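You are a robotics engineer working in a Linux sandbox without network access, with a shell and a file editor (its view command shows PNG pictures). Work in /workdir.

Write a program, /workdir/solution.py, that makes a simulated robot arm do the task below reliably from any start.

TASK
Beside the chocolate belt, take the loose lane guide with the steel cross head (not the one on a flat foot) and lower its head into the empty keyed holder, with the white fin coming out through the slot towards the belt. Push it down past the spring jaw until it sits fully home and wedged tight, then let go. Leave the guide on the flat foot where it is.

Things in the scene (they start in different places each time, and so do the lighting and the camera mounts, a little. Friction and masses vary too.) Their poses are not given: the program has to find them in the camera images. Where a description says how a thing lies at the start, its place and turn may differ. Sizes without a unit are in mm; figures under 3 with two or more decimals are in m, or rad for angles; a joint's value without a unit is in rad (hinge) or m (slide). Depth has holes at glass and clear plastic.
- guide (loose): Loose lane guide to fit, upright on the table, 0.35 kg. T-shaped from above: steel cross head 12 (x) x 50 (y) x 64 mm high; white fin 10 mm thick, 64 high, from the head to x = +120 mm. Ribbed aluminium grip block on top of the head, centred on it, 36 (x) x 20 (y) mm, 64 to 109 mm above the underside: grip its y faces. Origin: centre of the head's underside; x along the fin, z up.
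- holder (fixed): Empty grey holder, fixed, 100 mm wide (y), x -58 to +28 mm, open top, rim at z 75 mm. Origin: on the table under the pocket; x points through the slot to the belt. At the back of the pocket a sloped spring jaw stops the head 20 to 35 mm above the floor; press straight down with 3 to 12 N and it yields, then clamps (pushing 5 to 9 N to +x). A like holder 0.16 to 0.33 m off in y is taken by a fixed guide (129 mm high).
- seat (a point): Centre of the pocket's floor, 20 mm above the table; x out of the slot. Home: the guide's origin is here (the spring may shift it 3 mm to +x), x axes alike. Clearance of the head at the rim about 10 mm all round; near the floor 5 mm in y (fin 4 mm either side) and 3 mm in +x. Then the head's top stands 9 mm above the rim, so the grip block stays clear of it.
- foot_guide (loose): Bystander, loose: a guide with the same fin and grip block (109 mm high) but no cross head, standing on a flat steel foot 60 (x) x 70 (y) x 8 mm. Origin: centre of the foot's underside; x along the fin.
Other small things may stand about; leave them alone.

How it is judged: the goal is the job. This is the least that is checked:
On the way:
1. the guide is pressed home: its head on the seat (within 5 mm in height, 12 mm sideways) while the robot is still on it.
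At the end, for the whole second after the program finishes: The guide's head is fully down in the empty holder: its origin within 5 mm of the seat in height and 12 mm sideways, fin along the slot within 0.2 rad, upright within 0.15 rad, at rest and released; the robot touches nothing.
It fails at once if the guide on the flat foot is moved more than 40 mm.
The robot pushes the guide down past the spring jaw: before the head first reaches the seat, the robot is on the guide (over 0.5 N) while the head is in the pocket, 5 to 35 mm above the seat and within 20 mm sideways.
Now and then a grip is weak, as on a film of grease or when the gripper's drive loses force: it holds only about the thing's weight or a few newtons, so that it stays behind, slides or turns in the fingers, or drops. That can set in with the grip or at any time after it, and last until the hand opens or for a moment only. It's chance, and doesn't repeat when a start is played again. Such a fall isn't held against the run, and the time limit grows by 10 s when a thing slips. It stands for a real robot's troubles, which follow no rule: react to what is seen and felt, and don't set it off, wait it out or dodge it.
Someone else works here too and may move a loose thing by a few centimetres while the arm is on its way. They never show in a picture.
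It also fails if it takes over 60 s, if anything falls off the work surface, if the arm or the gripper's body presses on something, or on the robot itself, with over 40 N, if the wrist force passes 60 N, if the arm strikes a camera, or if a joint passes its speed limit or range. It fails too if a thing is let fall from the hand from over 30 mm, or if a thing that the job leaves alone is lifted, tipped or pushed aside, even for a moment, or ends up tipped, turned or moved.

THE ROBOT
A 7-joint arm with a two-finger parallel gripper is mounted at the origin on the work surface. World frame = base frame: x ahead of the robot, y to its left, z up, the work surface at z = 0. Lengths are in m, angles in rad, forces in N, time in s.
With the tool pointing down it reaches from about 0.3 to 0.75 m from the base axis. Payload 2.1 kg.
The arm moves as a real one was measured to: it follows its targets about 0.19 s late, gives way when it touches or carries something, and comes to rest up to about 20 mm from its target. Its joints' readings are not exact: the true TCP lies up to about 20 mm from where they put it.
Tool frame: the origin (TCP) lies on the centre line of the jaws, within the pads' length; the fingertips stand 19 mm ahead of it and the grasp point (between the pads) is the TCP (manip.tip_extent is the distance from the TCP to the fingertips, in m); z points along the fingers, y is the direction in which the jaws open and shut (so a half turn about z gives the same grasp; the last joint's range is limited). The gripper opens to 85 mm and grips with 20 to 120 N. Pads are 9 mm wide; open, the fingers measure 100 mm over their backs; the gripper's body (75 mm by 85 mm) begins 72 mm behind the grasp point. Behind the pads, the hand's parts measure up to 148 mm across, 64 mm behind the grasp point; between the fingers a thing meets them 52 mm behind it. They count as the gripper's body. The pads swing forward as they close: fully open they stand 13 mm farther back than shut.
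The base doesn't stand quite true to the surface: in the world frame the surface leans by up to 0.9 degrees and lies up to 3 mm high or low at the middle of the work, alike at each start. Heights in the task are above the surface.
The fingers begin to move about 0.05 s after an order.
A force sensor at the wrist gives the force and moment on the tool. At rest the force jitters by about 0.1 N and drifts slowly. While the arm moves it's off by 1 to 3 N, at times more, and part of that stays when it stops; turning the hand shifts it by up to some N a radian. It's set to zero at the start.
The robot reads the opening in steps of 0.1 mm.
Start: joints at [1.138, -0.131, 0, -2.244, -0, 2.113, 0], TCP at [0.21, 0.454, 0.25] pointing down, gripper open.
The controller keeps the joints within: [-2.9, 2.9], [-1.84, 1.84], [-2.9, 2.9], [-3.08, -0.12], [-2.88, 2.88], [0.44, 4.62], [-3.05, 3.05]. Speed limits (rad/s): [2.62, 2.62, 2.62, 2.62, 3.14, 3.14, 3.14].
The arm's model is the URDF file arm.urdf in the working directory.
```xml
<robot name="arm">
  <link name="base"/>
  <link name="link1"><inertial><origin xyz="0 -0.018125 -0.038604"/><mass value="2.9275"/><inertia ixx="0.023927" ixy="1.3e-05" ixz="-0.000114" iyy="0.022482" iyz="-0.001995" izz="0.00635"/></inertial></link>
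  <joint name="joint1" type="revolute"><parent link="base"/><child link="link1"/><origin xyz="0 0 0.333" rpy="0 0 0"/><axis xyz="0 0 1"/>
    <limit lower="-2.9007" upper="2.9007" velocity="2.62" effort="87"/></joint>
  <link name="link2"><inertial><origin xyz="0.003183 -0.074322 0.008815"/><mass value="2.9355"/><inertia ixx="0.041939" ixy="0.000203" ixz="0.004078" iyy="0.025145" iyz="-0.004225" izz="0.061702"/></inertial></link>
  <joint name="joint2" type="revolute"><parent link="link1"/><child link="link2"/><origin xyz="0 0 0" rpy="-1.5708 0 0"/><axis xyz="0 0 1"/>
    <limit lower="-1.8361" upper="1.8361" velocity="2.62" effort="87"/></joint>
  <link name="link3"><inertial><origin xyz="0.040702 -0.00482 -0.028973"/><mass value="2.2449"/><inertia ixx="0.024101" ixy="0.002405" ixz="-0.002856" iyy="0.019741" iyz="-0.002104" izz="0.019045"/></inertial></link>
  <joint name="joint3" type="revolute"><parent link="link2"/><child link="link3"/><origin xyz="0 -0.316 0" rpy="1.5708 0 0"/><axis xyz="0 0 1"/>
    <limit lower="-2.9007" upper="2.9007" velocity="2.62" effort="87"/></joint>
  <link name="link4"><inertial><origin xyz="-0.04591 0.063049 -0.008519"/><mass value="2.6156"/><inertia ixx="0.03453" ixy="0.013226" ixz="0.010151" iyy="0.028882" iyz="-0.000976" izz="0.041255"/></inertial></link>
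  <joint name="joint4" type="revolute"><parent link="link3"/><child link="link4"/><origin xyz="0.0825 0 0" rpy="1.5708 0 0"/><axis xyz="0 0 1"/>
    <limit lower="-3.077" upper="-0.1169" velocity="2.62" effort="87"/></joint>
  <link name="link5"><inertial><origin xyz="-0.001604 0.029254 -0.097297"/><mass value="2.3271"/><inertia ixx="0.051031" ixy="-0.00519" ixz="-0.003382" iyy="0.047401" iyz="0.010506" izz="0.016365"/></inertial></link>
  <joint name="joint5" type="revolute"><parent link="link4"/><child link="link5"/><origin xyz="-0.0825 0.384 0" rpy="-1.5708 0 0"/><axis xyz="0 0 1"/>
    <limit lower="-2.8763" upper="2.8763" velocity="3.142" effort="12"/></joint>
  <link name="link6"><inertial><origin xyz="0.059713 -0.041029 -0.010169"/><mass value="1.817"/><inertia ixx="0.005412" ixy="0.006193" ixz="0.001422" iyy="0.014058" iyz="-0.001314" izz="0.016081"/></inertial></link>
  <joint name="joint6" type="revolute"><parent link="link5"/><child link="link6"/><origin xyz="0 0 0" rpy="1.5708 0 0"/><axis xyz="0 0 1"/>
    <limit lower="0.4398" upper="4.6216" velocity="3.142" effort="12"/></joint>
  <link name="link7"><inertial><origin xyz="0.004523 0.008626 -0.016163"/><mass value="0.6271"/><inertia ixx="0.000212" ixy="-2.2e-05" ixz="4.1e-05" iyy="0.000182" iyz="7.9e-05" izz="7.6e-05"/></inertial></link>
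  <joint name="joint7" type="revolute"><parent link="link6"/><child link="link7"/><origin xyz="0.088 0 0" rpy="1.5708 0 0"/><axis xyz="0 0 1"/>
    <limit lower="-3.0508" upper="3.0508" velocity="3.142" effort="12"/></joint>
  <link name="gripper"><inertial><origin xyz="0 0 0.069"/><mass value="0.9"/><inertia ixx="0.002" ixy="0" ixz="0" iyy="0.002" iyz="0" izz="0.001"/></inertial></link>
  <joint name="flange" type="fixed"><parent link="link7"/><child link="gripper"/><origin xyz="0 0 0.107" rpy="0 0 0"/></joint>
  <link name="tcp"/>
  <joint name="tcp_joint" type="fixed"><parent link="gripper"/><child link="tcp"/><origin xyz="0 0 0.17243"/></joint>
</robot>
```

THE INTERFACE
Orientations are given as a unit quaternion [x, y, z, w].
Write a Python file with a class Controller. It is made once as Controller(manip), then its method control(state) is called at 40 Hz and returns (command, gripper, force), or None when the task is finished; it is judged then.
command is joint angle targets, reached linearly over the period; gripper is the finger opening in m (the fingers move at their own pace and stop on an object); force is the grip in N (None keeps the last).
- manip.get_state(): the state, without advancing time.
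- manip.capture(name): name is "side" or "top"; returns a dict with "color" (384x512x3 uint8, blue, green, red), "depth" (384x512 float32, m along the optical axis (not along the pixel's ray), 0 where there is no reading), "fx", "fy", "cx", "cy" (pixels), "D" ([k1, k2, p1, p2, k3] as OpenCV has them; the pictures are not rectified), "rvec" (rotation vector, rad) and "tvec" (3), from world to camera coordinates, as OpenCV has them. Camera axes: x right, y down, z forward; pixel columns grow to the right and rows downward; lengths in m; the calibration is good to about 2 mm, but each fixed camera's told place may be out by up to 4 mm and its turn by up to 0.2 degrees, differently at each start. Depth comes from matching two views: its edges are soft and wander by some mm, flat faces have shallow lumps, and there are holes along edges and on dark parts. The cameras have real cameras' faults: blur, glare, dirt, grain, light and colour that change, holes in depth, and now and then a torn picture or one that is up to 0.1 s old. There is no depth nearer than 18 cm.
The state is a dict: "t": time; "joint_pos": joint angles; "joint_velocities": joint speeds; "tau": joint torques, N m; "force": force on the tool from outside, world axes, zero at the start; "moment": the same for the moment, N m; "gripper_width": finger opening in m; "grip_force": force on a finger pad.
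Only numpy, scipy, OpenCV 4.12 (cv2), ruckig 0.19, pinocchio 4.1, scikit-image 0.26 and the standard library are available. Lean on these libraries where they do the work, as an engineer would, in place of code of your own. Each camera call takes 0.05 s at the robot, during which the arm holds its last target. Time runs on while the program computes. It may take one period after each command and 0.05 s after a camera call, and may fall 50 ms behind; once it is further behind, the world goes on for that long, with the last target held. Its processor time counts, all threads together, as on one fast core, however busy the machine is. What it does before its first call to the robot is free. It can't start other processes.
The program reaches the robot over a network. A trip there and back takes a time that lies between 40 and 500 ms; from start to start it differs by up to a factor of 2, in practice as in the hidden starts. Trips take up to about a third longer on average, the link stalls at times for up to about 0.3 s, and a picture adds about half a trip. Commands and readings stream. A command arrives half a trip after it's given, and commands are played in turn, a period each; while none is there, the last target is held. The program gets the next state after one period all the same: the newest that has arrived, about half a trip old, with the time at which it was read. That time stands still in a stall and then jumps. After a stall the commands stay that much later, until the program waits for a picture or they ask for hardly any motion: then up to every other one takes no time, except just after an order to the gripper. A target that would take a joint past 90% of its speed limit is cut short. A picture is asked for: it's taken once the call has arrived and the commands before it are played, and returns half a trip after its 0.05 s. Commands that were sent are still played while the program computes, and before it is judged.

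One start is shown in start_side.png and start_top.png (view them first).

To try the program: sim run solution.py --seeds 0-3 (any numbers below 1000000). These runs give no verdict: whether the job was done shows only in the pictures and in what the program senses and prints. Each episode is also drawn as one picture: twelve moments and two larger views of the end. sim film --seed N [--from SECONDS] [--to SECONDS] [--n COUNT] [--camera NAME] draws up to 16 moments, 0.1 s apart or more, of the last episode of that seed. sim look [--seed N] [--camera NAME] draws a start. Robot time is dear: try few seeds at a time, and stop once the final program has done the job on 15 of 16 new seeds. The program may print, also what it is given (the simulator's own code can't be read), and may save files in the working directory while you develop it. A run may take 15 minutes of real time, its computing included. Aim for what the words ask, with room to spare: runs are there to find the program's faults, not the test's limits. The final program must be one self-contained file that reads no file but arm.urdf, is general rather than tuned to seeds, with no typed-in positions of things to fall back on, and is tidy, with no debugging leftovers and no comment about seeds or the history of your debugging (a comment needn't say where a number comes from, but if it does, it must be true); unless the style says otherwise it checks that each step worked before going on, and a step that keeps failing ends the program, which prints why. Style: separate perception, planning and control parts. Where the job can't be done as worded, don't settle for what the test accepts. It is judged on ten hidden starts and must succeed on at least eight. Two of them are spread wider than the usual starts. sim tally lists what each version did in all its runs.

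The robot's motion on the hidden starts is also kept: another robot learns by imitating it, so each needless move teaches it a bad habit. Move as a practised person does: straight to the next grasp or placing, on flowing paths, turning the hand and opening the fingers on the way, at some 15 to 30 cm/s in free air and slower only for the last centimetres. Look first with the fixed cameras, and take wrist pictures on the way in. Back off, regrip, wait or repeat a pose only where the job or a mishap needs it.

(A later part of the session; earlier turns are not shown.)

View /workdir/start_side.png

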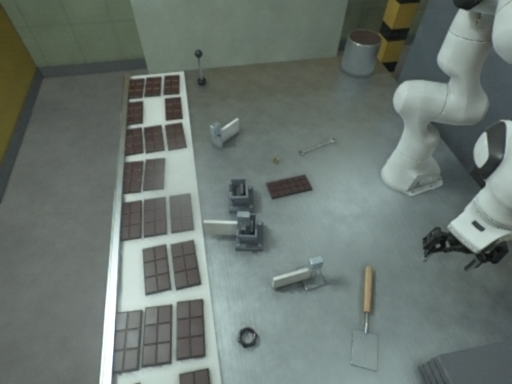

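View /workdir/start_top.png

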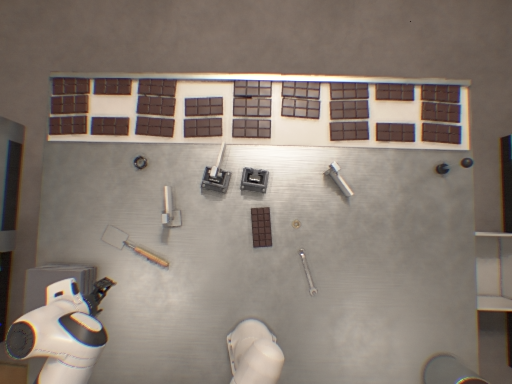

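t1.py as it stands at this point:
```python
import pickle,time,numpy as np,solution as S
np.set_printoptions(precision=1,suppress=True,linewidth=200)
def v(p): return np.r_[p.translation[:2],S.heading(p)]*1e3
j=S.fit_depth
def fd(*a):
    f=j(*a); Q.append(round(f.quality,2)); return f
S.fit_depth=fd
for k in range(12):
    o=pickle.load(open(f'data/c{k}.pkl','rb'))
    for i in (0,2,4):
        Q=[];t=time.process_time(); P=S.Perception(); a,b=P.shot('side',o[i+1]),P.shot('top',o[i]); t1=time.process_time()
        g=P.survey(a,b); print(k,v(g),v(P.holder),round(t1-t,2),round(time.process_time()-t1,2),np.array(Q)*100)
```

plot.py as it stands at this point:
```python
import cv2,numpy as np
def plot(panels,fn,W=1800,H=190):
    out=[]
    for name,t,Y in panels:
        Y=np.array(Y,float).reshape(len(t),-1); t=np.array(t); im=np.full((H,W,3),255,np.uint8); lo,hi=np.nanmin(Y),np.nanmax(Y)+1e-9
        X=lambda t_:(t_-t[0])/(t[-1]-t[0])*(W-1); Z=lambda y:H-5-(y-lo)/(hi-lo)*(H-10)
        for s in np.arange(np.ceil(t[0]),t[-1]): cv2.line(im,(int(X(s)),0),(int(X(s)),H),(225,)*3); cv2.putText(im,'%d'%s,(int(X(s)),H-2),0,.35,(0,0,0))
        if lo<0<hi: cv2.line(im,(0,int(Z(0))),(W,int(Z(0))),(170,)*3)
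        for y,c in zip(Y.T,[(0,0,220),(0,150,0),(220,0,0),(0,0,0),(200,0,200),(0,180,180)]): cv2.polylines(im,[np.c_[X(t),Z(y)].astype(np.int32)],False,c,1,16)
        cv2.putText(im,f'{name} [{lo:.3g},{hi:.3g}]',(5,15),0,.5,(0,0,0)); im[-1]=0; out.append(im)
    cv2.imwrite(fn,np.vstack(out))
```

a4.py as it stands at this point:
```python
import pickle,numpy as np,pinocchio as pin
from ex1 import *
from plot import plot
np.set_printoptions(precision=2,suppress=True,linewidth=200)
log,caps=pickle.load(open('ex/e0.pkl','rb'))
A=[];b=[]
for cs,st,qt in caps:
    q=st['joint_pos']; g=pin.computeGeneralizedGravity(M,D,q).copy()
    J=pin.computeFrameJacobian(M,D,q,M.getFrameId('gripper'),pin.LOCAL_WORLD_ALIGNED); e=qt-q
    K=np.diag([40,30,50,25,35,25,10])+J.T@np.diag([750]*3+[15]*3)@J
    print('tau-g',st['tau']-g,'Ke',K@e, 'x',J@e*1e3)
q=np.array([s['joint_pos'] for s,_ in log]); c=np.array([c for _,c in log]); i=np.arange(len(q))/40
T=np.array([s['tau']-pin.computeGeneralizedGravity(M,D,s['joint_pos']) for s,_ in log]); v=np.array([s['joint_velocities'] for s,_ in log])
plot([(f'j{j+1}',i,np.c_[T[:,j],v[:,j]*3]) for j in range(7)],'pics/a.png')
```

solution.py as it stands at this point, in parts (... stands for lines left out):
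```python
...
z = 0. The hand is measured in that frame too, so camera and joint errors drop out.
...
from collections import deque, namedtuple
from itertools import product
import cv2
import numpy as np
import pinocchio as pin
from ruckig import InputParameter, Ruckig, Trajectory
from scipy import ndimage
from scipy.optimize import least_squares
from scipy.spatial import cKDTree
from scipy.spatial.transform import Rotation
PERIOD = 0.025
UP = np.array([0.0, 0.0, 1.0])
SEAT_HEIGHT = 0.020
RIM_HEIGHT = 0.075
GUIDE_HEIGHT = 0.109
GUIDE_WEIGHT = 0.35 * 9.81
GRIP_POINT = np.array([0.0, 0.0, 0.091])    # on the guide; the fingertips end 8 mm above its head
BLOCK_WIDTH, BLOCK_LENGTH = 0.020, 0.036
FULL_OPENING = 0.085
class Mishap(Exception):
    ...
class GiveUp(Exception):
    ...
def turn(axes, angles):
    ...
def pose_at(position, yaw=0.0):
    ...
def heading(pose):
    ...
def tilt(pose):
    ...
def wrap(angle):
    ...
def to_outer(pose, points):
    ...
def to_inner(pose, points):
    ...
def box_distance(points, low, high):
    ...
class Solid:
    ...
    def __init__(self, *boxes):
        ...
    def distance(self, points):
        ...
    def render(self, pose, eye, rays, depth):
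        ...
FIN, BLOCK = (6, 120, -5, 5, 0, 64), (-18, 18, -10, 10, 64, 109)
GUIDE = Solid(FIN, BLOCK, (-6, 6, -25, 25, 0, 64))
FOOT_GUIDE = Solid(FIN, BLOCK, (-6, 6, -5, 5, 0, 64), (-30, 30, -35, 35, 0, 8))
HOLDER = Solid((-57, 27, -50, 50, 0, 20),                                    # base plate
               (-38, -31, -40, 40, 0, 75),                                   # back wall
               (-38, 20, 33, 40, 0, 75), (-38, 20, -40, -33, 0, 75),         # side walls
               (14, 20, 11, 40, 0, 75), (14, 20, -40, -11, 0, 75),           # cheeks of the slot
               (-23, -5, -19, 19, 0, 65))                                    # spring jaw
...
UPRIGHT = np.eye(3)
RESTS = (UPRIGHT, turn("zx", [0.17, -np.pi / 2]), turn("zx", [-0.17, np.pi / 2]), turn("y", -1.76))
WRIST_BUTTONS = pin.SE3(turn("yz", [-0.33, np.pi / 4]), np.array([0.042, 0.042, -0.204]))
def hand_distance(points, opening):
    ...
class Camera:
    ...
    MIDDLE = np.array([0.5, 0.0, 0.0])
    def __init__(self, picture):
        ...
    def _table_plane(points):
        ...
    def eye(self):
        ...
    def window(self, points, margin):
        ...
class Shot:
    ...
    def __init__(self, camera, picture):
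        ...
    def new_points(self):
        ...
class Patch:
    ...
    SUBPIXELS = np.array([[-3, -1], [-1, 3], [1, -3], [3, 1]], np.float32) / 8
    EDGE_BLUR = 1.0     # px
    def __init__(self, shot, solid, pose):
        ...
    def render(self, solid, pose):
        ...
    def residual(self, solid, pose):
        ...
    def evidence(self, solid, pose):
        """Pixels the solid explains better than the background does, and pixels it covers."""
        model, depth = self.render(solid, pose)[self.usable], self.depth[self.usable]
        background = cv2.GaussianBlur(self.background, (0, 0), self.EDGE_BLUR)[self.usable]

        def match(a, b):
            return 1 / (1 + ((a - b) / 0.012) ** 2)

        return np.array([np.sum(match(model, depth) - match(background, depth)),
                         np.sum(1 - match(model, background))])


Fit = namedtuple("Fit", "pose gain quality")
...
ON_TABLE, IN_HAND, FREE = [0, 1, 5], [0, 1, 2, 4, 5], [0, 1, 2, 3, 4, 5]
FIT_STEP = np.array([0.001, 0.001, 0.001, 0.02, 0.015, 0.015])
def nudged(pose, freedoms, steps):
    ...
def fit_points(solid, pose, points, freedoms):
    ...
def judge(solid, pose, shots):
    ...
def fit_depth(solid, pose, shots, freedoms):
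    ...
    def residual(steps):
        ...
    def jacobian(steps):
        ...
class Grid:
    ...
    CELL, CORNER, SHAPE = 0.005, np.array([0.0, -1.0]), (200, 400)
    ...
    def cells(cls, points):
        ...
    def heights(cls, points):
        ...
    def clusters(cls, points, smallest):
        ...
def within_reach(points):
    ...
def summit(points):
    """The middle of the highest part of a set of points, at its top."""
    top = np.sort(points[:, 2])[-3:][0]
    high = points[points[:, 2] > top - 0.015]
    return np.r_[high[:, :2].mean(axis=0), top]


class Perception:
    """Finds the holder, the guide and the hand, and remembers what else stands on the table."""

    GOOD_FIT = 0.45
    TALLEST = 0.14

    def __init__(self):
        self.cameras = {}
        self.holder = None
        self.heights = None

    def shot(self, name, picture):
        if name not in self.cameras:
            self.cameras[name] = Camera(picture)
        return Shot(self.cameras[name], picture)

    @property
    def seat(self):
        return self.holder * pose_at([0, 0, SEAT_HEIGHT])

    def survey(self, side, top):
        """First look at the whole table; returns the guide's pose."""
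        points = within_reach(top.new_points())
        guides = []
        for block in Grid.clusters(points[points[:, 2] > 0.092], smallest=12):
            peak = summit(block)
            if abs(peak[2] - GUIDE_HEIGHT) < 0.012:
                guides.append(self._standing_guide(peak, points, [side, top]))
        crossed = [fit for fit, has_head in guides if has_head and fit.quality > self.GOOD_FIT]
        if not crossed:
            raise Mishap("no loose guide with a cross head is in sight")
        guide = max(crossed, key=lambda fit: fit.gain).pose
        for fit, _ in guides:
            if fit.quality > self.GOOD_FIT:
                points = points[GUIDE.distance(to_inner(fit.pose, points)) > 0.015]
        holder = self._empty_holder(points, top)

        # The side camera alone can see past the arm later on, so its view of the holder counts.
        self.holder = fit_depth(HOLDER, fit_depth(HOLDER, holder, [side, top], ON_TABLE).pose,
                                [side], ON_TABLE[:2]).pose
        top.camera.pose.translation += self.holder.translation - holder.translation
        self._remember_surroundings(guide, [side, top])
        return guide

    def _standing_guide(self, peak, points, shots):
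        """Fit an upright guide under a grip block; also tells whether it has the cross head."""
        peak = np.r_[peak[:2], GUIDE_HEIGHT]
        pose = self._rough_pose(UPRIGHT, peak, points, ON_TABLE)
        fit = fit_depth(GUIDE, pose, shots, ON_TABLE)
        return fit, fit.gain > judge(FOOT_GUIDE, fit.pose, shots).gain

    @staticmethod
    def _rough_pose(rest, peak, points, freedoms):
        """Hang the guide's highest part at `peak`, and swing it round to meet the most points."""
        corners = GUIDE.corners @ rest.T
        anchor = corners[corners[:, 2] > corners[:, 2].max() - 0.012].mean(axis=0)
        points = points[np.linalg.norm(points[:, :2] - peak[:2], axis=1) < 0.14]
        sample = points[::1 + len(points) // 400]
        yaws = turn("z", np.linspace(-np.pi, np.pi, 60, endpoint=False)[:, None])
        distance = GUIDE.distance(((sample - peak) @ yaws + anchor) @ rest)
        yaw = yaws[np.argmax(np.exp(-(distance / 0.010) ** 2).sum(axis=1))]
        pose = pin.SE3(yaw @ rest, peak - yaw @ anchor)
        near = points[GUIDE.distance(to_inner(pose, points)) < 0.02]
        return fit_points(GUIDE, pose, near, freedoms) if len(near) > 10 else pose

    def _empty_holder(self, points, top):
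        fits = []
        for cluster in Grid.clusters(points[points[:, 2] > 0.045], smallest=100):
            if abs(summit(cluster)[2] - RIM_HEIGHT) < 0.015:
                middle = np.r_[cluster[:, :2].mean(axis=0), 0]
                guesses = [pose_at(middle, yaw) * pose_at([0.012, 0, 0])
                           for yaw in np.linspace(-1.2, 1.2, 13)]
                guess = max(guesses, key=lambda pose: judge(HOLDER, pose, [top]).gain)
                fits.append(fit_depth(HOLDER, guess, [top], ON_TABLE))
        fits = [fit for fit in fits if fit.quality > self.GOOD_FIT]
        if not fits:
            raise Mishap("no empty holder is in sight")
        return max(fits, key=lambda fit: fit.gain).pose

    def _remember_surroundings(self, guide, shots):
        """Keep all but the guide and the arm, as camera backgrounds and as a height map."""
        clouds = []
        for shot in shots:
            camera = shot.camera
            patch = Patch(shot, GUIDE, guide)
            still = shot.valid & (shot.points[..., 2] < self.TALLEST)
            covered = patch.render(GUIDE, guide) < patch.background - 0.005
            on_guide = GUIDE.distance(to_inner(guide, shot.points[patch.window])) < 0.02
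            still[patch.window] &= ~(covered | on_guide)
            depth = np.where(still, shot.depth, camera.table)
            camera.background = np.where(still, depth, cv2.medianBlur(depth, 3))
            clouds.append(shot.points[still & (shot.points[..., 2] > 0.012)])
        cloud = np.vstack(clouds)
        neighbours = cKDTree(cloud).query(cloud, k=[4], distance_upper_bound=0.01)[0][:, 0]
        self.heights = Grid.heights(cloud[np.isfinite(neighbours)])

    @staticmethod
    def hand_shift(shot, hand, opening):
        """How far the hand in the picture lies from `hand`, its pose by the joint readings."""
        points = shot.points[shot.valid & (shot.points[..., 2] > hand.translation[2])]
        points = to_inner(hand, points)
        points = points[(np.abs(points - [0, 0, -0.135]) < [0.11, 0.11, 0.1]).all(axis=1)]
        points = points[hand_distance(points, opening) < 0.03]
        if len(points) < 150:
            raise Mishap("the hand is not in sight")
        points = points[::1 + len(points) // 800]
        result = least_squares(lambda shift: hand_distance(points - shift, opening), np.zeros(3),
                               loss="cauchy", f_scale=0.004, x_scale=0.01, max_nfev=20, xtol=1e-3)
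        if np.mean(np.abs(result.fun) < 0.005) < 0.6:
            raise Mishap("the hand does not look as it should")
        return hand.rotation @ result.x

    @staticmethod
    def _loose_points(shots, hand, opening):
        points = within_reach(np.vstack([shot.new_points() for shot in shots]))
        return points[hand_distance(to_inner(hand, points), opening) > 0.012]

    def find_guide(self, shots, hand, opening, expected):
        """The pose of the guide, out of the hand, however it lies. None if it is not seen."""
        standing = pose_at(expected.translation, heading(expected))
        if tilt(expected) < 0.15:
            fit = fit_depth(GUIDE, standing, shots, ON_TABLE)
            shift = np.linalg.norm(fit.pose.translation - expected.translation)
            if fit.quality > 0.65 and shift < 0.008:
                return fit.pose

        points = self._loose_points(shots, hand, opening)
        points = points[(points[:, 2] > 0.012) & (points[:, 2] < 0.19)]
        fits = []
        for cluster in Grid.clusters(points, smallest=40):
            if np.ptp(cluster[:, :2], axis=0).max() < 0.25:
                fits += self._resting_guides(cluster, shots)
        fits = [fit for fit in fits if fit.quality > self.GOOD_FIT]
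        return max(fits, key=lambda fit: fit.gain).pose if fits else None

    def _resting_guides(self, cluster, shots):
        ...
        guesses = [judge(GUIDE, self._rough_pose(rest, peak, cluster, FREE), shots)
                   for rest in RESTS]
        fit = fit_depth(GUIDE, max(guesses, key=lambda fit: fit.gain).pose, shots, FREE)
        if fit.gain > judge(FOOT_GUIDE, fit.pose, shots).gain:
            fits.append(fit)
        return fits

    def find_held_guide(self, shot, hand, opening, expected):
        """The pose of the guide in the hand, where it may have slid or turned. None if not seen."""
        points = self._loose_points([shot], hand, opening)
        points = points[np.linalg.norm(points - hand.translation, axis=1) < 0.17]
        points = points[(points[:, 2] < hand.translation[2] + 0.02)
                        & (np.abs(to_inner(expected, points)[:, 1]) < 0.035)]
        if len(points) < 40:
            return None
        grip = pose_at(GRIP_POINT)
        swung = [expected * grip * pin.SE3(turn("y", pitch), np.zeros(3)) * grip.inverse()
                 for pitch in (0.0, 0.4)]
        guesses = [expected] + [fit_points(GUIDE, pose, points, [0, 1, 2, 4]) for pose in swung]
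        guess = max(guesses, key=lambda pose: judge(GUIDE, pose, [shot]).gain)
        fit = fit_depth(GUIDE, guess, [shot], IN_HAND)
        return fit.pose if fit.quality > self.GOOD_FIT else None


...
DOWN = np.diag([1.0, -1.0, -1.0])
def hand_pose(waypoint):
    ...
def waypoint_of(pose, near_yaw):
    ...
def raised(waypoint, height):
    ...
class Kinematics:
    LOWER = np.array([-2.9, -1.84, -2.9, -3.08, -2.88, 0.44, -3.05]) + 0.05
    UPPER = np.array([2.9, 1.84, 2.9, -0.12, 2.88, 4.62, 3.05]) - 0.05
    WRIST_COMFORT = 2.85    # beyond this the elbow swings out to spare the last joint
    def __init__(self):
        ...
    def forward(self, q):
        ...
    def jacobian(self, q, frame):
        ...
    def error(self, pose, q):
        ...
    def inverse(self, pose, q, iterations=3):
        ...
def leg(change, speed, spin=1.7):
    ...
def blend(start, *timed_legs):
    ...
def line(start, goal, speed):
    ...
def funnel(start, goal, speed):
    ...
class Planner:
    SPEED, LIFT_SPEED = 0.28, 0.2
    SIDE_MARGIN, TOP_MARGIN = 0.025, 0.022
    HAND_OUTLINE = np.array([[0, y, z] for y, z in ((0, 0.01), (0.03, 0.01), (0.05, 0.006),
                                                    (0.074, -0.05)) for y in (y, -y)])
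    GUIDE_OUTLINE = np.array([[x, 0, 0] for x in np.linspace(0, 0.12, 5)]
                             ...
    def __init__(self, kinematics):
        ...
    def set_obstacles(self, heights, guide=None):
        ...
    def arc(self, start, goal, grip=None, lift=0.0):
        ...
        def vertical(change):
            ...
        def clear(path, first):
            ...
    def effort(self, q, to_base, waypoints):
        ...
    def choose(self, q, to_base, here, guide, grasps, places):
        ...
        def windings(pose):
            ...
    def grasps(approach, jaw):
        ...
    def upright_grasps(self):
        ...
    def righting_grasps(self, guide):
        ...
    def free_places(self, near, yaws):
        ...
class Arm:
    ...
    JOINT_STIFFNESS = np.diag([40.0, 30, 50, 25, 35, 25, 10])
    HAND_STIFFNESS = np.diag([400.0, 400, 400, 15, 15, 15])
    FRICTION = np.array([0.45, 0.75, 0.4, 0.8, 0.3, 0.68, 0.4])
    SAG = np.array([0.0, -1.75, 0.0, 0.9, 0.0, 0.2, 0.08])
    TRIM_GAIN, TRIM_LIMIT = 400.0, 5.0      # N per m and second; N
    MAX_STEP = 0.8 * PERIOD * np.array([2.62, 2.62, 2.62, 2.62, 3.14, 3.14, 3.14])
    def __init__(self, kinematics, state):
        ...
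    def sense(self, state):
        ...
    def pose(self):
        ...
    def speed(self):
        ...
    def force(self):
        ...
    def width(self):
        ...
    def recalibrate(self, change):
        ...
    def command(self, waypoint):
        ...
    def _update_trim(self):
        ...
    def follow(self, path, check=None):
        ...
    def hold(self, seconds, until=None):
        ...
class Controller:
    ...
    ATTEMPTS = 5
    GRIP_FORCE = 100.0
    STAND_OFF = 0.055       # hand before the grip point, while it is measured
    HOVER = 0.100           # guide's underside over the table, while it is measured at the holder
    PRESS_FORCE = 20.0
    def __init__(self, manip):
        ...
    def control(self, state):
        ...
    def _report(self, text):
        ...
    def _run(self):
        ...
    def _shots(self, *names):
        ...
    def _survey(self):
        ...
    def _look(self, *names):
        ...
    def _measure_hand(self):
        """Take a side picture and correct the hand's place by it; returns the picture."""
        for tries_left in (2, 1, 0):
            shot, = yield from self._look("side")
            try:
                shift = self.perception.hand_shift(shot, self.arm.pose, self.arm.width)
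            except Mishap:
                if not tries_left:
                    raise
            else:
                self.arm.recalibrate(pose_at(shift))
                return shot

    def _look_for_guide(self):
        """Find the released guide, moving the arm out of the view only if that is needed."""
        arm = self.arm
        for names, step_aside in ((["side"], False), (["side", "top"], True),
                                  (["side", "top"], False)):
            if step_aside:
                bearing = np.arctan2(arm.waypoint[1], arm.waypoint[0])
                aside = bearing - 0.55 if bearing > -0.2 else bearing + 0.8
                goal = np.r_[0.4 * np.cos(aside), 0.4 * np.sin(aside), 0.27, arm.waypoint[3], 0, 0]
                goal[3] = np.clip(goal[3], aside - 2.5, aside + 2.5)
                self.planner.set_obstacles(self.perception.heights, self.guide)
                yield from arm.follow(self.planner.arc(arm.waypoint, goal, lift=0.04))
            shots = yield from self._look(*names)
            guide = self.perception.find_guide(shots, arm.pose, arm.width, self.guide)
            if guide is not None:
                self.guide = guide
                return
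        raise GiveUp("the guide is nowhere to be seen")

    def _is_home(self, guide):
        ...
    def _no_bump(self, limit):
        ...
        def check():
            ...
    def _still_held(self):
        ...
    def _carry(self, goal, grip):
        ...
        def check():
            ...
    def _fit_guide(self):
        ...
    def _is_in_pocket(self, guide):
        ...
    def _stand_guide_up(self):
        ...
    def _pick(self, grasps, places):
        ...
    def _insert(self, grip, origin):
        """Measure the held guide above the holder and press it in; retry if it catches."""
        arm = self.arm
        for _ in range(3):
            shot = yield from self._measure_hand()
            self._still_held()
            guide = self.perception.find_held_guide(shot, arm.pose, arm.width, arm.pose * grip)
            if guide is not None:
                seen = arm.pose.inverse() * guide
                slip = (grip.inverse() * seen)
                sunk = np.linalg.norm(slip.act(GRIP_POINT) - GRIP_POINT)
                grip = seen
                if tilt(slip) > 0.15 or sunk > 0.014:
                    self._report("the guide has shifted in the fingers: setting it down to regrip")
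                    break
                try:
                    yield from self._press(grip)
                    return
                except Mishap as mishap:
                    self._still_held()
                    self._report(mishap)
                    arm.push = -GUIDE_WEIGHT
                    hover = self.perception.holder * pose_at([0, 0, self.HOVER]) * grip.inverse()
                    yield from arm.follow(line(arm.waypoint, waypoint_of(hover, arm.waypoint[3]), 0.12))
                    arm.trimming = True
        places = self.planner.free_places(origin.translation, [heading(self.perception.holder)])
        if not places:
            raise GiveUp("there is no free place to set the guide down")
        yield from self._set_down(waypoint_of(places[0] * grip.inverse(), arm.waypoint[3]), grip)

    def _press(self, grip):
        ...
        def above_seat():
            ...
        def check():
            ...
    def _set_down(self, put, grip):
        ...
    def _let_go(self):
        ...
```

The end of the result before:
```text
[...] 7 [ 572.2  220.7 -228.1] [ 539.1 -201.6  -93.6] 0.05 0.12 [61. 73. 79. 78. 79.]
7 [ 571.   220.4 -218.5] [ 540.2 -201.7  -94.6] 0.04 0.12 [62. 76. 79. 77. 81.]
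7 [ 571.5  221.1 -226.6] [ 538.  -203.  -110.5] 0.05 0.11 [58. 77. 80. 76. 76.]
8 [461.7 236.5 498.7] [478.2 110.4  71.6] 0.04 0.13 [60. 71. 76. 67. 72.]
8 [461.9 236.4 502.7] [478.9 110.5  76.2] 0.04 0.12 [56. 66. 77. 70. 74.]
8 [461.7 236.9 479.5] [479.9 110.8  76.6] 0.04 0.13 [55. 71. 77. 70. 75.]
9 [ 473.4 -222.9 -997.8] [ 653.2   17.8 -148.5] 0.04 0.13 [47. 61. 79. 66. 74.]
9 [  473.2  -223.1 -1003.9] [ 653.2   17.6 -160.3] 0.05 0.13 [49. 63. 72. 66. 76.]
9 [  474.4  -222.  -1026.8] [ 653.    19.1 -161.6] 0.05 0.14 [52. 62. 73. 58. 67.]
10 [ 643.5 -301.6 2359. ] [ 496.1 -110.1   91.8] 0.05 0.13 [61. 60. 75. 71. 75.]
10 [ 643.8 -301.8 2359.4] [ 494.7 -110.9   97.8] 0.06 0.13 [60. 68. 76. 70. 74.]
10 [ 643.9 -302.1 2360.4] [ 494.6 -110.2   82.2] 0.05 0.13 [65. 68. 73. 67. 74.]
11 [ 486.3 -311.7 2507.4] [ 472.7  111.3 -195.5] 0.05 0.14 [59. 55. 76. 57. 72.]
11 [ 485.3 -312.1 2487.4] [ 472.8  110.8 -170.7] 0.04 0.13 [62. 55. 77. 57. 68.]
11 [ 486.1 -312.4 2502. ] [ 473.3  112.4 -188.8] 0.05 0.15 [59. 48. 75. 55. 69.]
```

```bash
cd /workdir; python3 - <<'E'
s=open('solution.py').read()
def rep(a,b):
    global s
    assert s.count(a)==1,a
    s=s.replace(a,b)
a=s.index("        guides = []\n        for block"); b=s.index("    def _standing_guide")
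s=s[:a]+'''        peaks = [summit(block) for block in Grid.clusters(points[points[:, 2] > 0.092], 12)]
        guides = [self._standing_guide(peak, points, [top])[0] for peak in peaks
                  if abs(peak[2] - GUIDE_HEIGHT) < 0.012]
        guides = [fit.pose for fit in guides if fit.quality > self.GOOD_FIT]
        for pose in guides:
            points = points[GUIDE.distance(to_inner(pose, points)) > 0.015]
        holder = self._empty_holder(points, top)

        # Only the side camera can see past the arm later on, so the top one is aligned to it.
        in_side = fit_depth(HOLDER, fit_depth(HOLDER, holder, [side], ON_TABLE).pose,
                            [side], ON_TABLE)
        if in_side.quality < self.GOOD_FIT:
            raise Mishap("the two cameras do not agree on the holder")
        shift = pose_at(in_side.pose.translation - holder.translation)
        top.camera.pose = shift * top.camera.pose
        top.points += shift.translation
        self.holder = fit_depth(HOLDER, shift * holder, [side, top], ON_TABLE).pose

        fits = [fit_depth(GUIDE, shift * pose, [side, top], ON_TABLE) for pose in guides]
        leads = [fit.gain - judge(FOOT_GUIDE, fit.pose, [side, top]).gain for fit in fits]
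        if max(leads, default=0) <= 0:
            raise Mishap("no loose guide with a cross head is in sight")
        guide = fits[np.argmax(leads)].pose
        self._remember_surroundings(guide, [side, top])
        return guide

'''+s[b:]
rep('''        model, depth = self.render(solid, pose)[self.usable], self.depth[self.usable]
        background = cv2.GaussianBlur(self.background, (0, 0), self.EDGE_BLUR)[self.usable]

        def match(a, b):
            return 1 / (1 + ((a - b) / 0.012) ** 2)

        return np.array([np.sum(match(model, depth) - match(background, depth)),
                         np.sum(1 - match(model, background))])
''','''        model = self.render(solid, pose)
        background = cv2.GaussianBlur(self.background, (0, 0), self.EDGE_BLUR)
        tolerance = 0.010 + 0.5 * np.hypot(*np.gradient(model))     # edges wander

        def match(a, b):
            return np.sum(1 / (1 + ((a - b) / tolerance)[self.usable] ** 2))

        return np.array([match(model, self.depth) - match(background, self.depth),
                         match(model, model) - match(model, background)])
''')
open('solution.py','w').write(s)
E
export OMP_NUM_THREADS=1 OPENBLAS_NUM_THREADS=1; python3 t1.py | awk 'NR%3==1'
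cat > dev_tail.py <<'E'

import pickle, os, time
np.set_printoptions(precision=1,suppress=True,linewidth=200)
def _v(p): return np.r_[p.translation,pin.rpy.matrixToRpy(p.rotation)]*1e3
_Base=Controller
class Controller(_Base):
    def __init__(s,m):
        s.log=[];s.pics=[];s.calls=[]
        class M:
            def capture(_,n):
                c=m.capture(n); s.pics.append((n,c)); return c
            def get_state(_): return m.get_state()
        super().__init__(M())
        def spy(name,show):
            f=getattr(Perception,name); static=name=='hand_shift'
            def g(*a):
                t=time.process_time(); del _Q[:]; r=f(*a); s._report(f'{name} {show(r,a)} q{_Q} cpu{time.process_time()-t:.2f}')
                s.calls.append((name,len(s.pics),a[2:] if name.startswith('find') else None,r)); return r
            setattr(Perception,name,staticmethod(g) if static else g)
        spy('survey',lambda r,a:f'{_v(r)} holder {_v(a[0].holder)}')
        spy('hand_shift',lambda r,a:f'{r*1e3} trk {_v(hand_pose(s.arm.waypoint).inverse()*a[1])}')
        spy('find_guide',lambda r,a:None if r is None else f'rel {_v(a[4].inverse()*r)}')
        spy('find_held_guide',lambda r,a:None if r is None else f'rel {_v(a[4].inverse()*r)}')
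    def _press(s,grip):
        try: yield from super()._press(grip)
        finally: s._report(f'press end {_v(s.perception.seat.inverse()*s.arm.pose*grip)} F{s.arm.force}')
    def _pick(s,*a):
        r=yield from super()._pick(*a)
        s._report(f'gripped {_v(s.guide.inverse()*s.arm.pose*r[0])} w{s.arm.width*1e3:.1f} F{s.arm.force} q7 {s.arm.q[6]:.2f}'); return r
    def control(s,st):
        try: c=super().control(st)
        except Exception:
            import traceback; print(traceback.format_exc()); c=None
        a=s.arm; s.log.append((st,a.waypoint.copy(),waypoint_of(a.pose,a.waypoint[3]),a.push,a.trim.copy(),a.target.copy(),a.opening))
        if c is None:
            n=len(os.listdir('/workdir/logs')); pickle.dump((s.log,s.pics,s.calls),open(f'/workdir/logs/{n}.pkl','wb')); print('log',n)
        return c
_Q=[]; _fd=fit_depth
def fit_depth(*a):
    f=_fd(*a); _Q.append(int(f.quality*100)); return f
E
mkdir -p logs; cat > go.sh <<'E'
cd /workdir; cat solution.py dev_tail.py $2 > dev.py; sim run dev.py --seeds $1
E
cat > pl.py <<'E'
import pickle,sys,numpy as np
from plot import plot
log,_,_=pickle.load(open(f'logs/{sys.argv[1]}.pkl','rb'))
t=np.array([l[0]['t'] for l in log]); w=np.array([l[1] for l in log]); p=np.array([l[2] for l in log]); g=lambda k:np.array([l[0][k] for l in log])
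plot([(n,t,np.c_[w[:,i],p[:,i]]) for i,n in enumerate(['x','y','z','yaw'])]+[('pitch roll',t,p[:,4:]),('F,push',t,np.c_[g('force'),[l[3] for l in log]]),('trim',t,[l[4] for l in log]),('width,gf',t,np.c_[g('gripper_width')*1e3,g('grip_force'),[l[6]*1e3 for l in log]]),('speed',t,np.linalg.norm(np.gradient(w[:,:3],axis=0),axis=1)*40)],'pics/a.png',H=170)
E
sh go.sh 0-1
```

```text
0 [ 560.2  422.6 -423. ] [ 501.3  155.1 -176. ] 0.06 0.18 [70. 77. 81. 79. 79. 80. 73. 78.]
1 [  543.2   391.5 -2896. ] [ 607.4 -156.5   56.7] 0.04 0.14 [69. 83. 84. 84. 84. 84. 72. 86.]
2 [  578.9  -242.8 -2443.5] [ 475.5   35.2 -159.6] 0.04 0.13 [66. 75. 83. 73. 73. 77. 71. 72.]
3 [ 467.3 -346.7  -38. ] [ 640.5  226.  -172.2] 0.04 0.13 [75. 77. 78. 76. 76. 77. 75. 66.]
4 [  594.3  -347.3 -2309.4] [598.9 -60.8 151.1] 0.04 0.15 [74. 87. 78. 72. 72. 75. 74. 77.]
5 [489.6 363.3 774.8] [572.3 -91.7 -78.5] 0.04 0.14 [84. 67. 85. 81. 81. 83. 80. 66.]
6 [  537.9  -235.2 -1472. ] [562.1 203.3 -44.9] 0.04 0.17 [73. 73. 77. 80. 80. 79. 72. 73.]
7 [ 572.7  220.7 -228.8] [ 539.2 -201.4  -99.2] 0.04 0.13 [77. 71. 84. 84. 84. 84. 69. 81.]
8 [460.1 234.1 496.3] [478.2 110.6 101.3] 0.04 0.14 [74. 78. 81. 76. 76. 78. 73. 82.]
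9 [ 476.6 -220.7 -991.5] [ 653.2   17.6 -152.9] 0.04 0.14 [77. 76. 85. 79. 79. 81. 79. 78.]
10 [ 643.3 -298.5 2366.9] [ 496.1 -110.6   90.5] 0.04 0.14 [70. 72. 81. 81. 81. 80. 75. 77.]
11 [ 490.6 -310.5 2511.3] [ 472.6  111.3 -194.4] 0.05 0.13 [64. 75. 80. 75. 75. 77. 69. 75.]
seed 0: ran (12.18 s, 0.23 s of it while the program computed)
  peaks (forces smoothed over 0.04 s; joint_speed as a share of its limit): {'wrist_N': 20.23, 'joint_speed': 0.33}
  printed:
    [  0.3 s] survey [ 559.7  422.1    0.     0.     0.  -411.3] holder [ 501.1  155.6    0.     0.     0.  -165.8] q[70, 77, 81, 78, 78, 79, 70, 79] cpu0.14
    [  2.9 s] hand_shift [-4.6  0.  -3.8] trk [ 4.4 -0.7  1.4  4.7  0.8  1.2] q[] cpu0.01
    [  2.9 s] find_guide rel [-1.  -1.3  0.   0.  -0.  14.4] q[88] cpu0.01
    [  4.4 s] gripped [ 0.5  1.2 -1.7  4.   0.3 -2.9] w17.9 F[ 1.6 -2.1  1.3] q7 1.04
    [  6.7 s] hand_shift [1.  1.6 2.2] trk [-0.7  1.6 -2.5  4.8 -4.9  5.2] q[] cpu0.01
    [  6.7 s] find_held_guide rel [-1.7 -0.3  2.   0.3 21.3 31.7] q[80] cpu0.03
    [  9.1 s] press end [  3.    2.4   0.5   7.5  -3.4 -12.4] F[-0.8 -2.3 14.2]
    [ 10.8 s] find_guide rel [ -0.2   1.3   0.    0.    0.  -27.2] q[84] cpu0.01
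    [ 10.8 s] done: the guide sits home in the holder
    log 0
seed 1: ran (14.82 s, 0.3 s of it while the program computed)
  peaks (forces smoothed over 0.04 s; joint_speed as a share of its limit): {'wrist_N': 21.13, 'joint_speed': 0.45}
  printed:
    [  0.3 s] survey [  593.4  -347.9     0.      0.      0.  -2307.1] holder [598.5 -60.7   0.    0.   -0.  168.9] q[79, 89, 80, 71, 72, 75, 72, 79] cpu0.16
    [  4.8 s] hand_shift [-1.9  5.  -1.1] trk [ 1.9 -3.1  1.9  2.7  1.3 -0. ] q[] cpu0.01
    [  4.8 s] find_guide rel [ 0.1 -1.8  0.   0.  -0.  24.2] q[82] cpu0.01
    [  6.4 s] gripped [-1.7  3.1 -0.2  8.9  0.7 -2.6] w19.5 F[-0.7  2.9  3.6] q7 1.76
    [  9.2 s] hand_shift [-1.6 -0.8 -2. ] trk [ 0.9 -1.9 -0.  -0.6 -4.8  1.9] q[] cpu0.01
    [  9.2 s] find_held_guide rel [-3.5  4.   5.   2.4 51.3 65.3] q[82] cpu0.04
    [ 11.7 s] press end [ 4.4 -1.3  2.1 -6.4 -6.6  4.1] F[-3.8 -0.  13.8]
    [ 13.5 s] find_guide rel [ 1.  -1.5  0.   0.  -0.  27.1] q[83] cpu0.01
    [ 13.5 s] done: the guide sits home in the holder
    log 1
seed 0 drawn, picture: /workdir/pics/film_17_0.png
seed 1 drawn, picture: /workdir/pics/film_17_1.png
2 run
```

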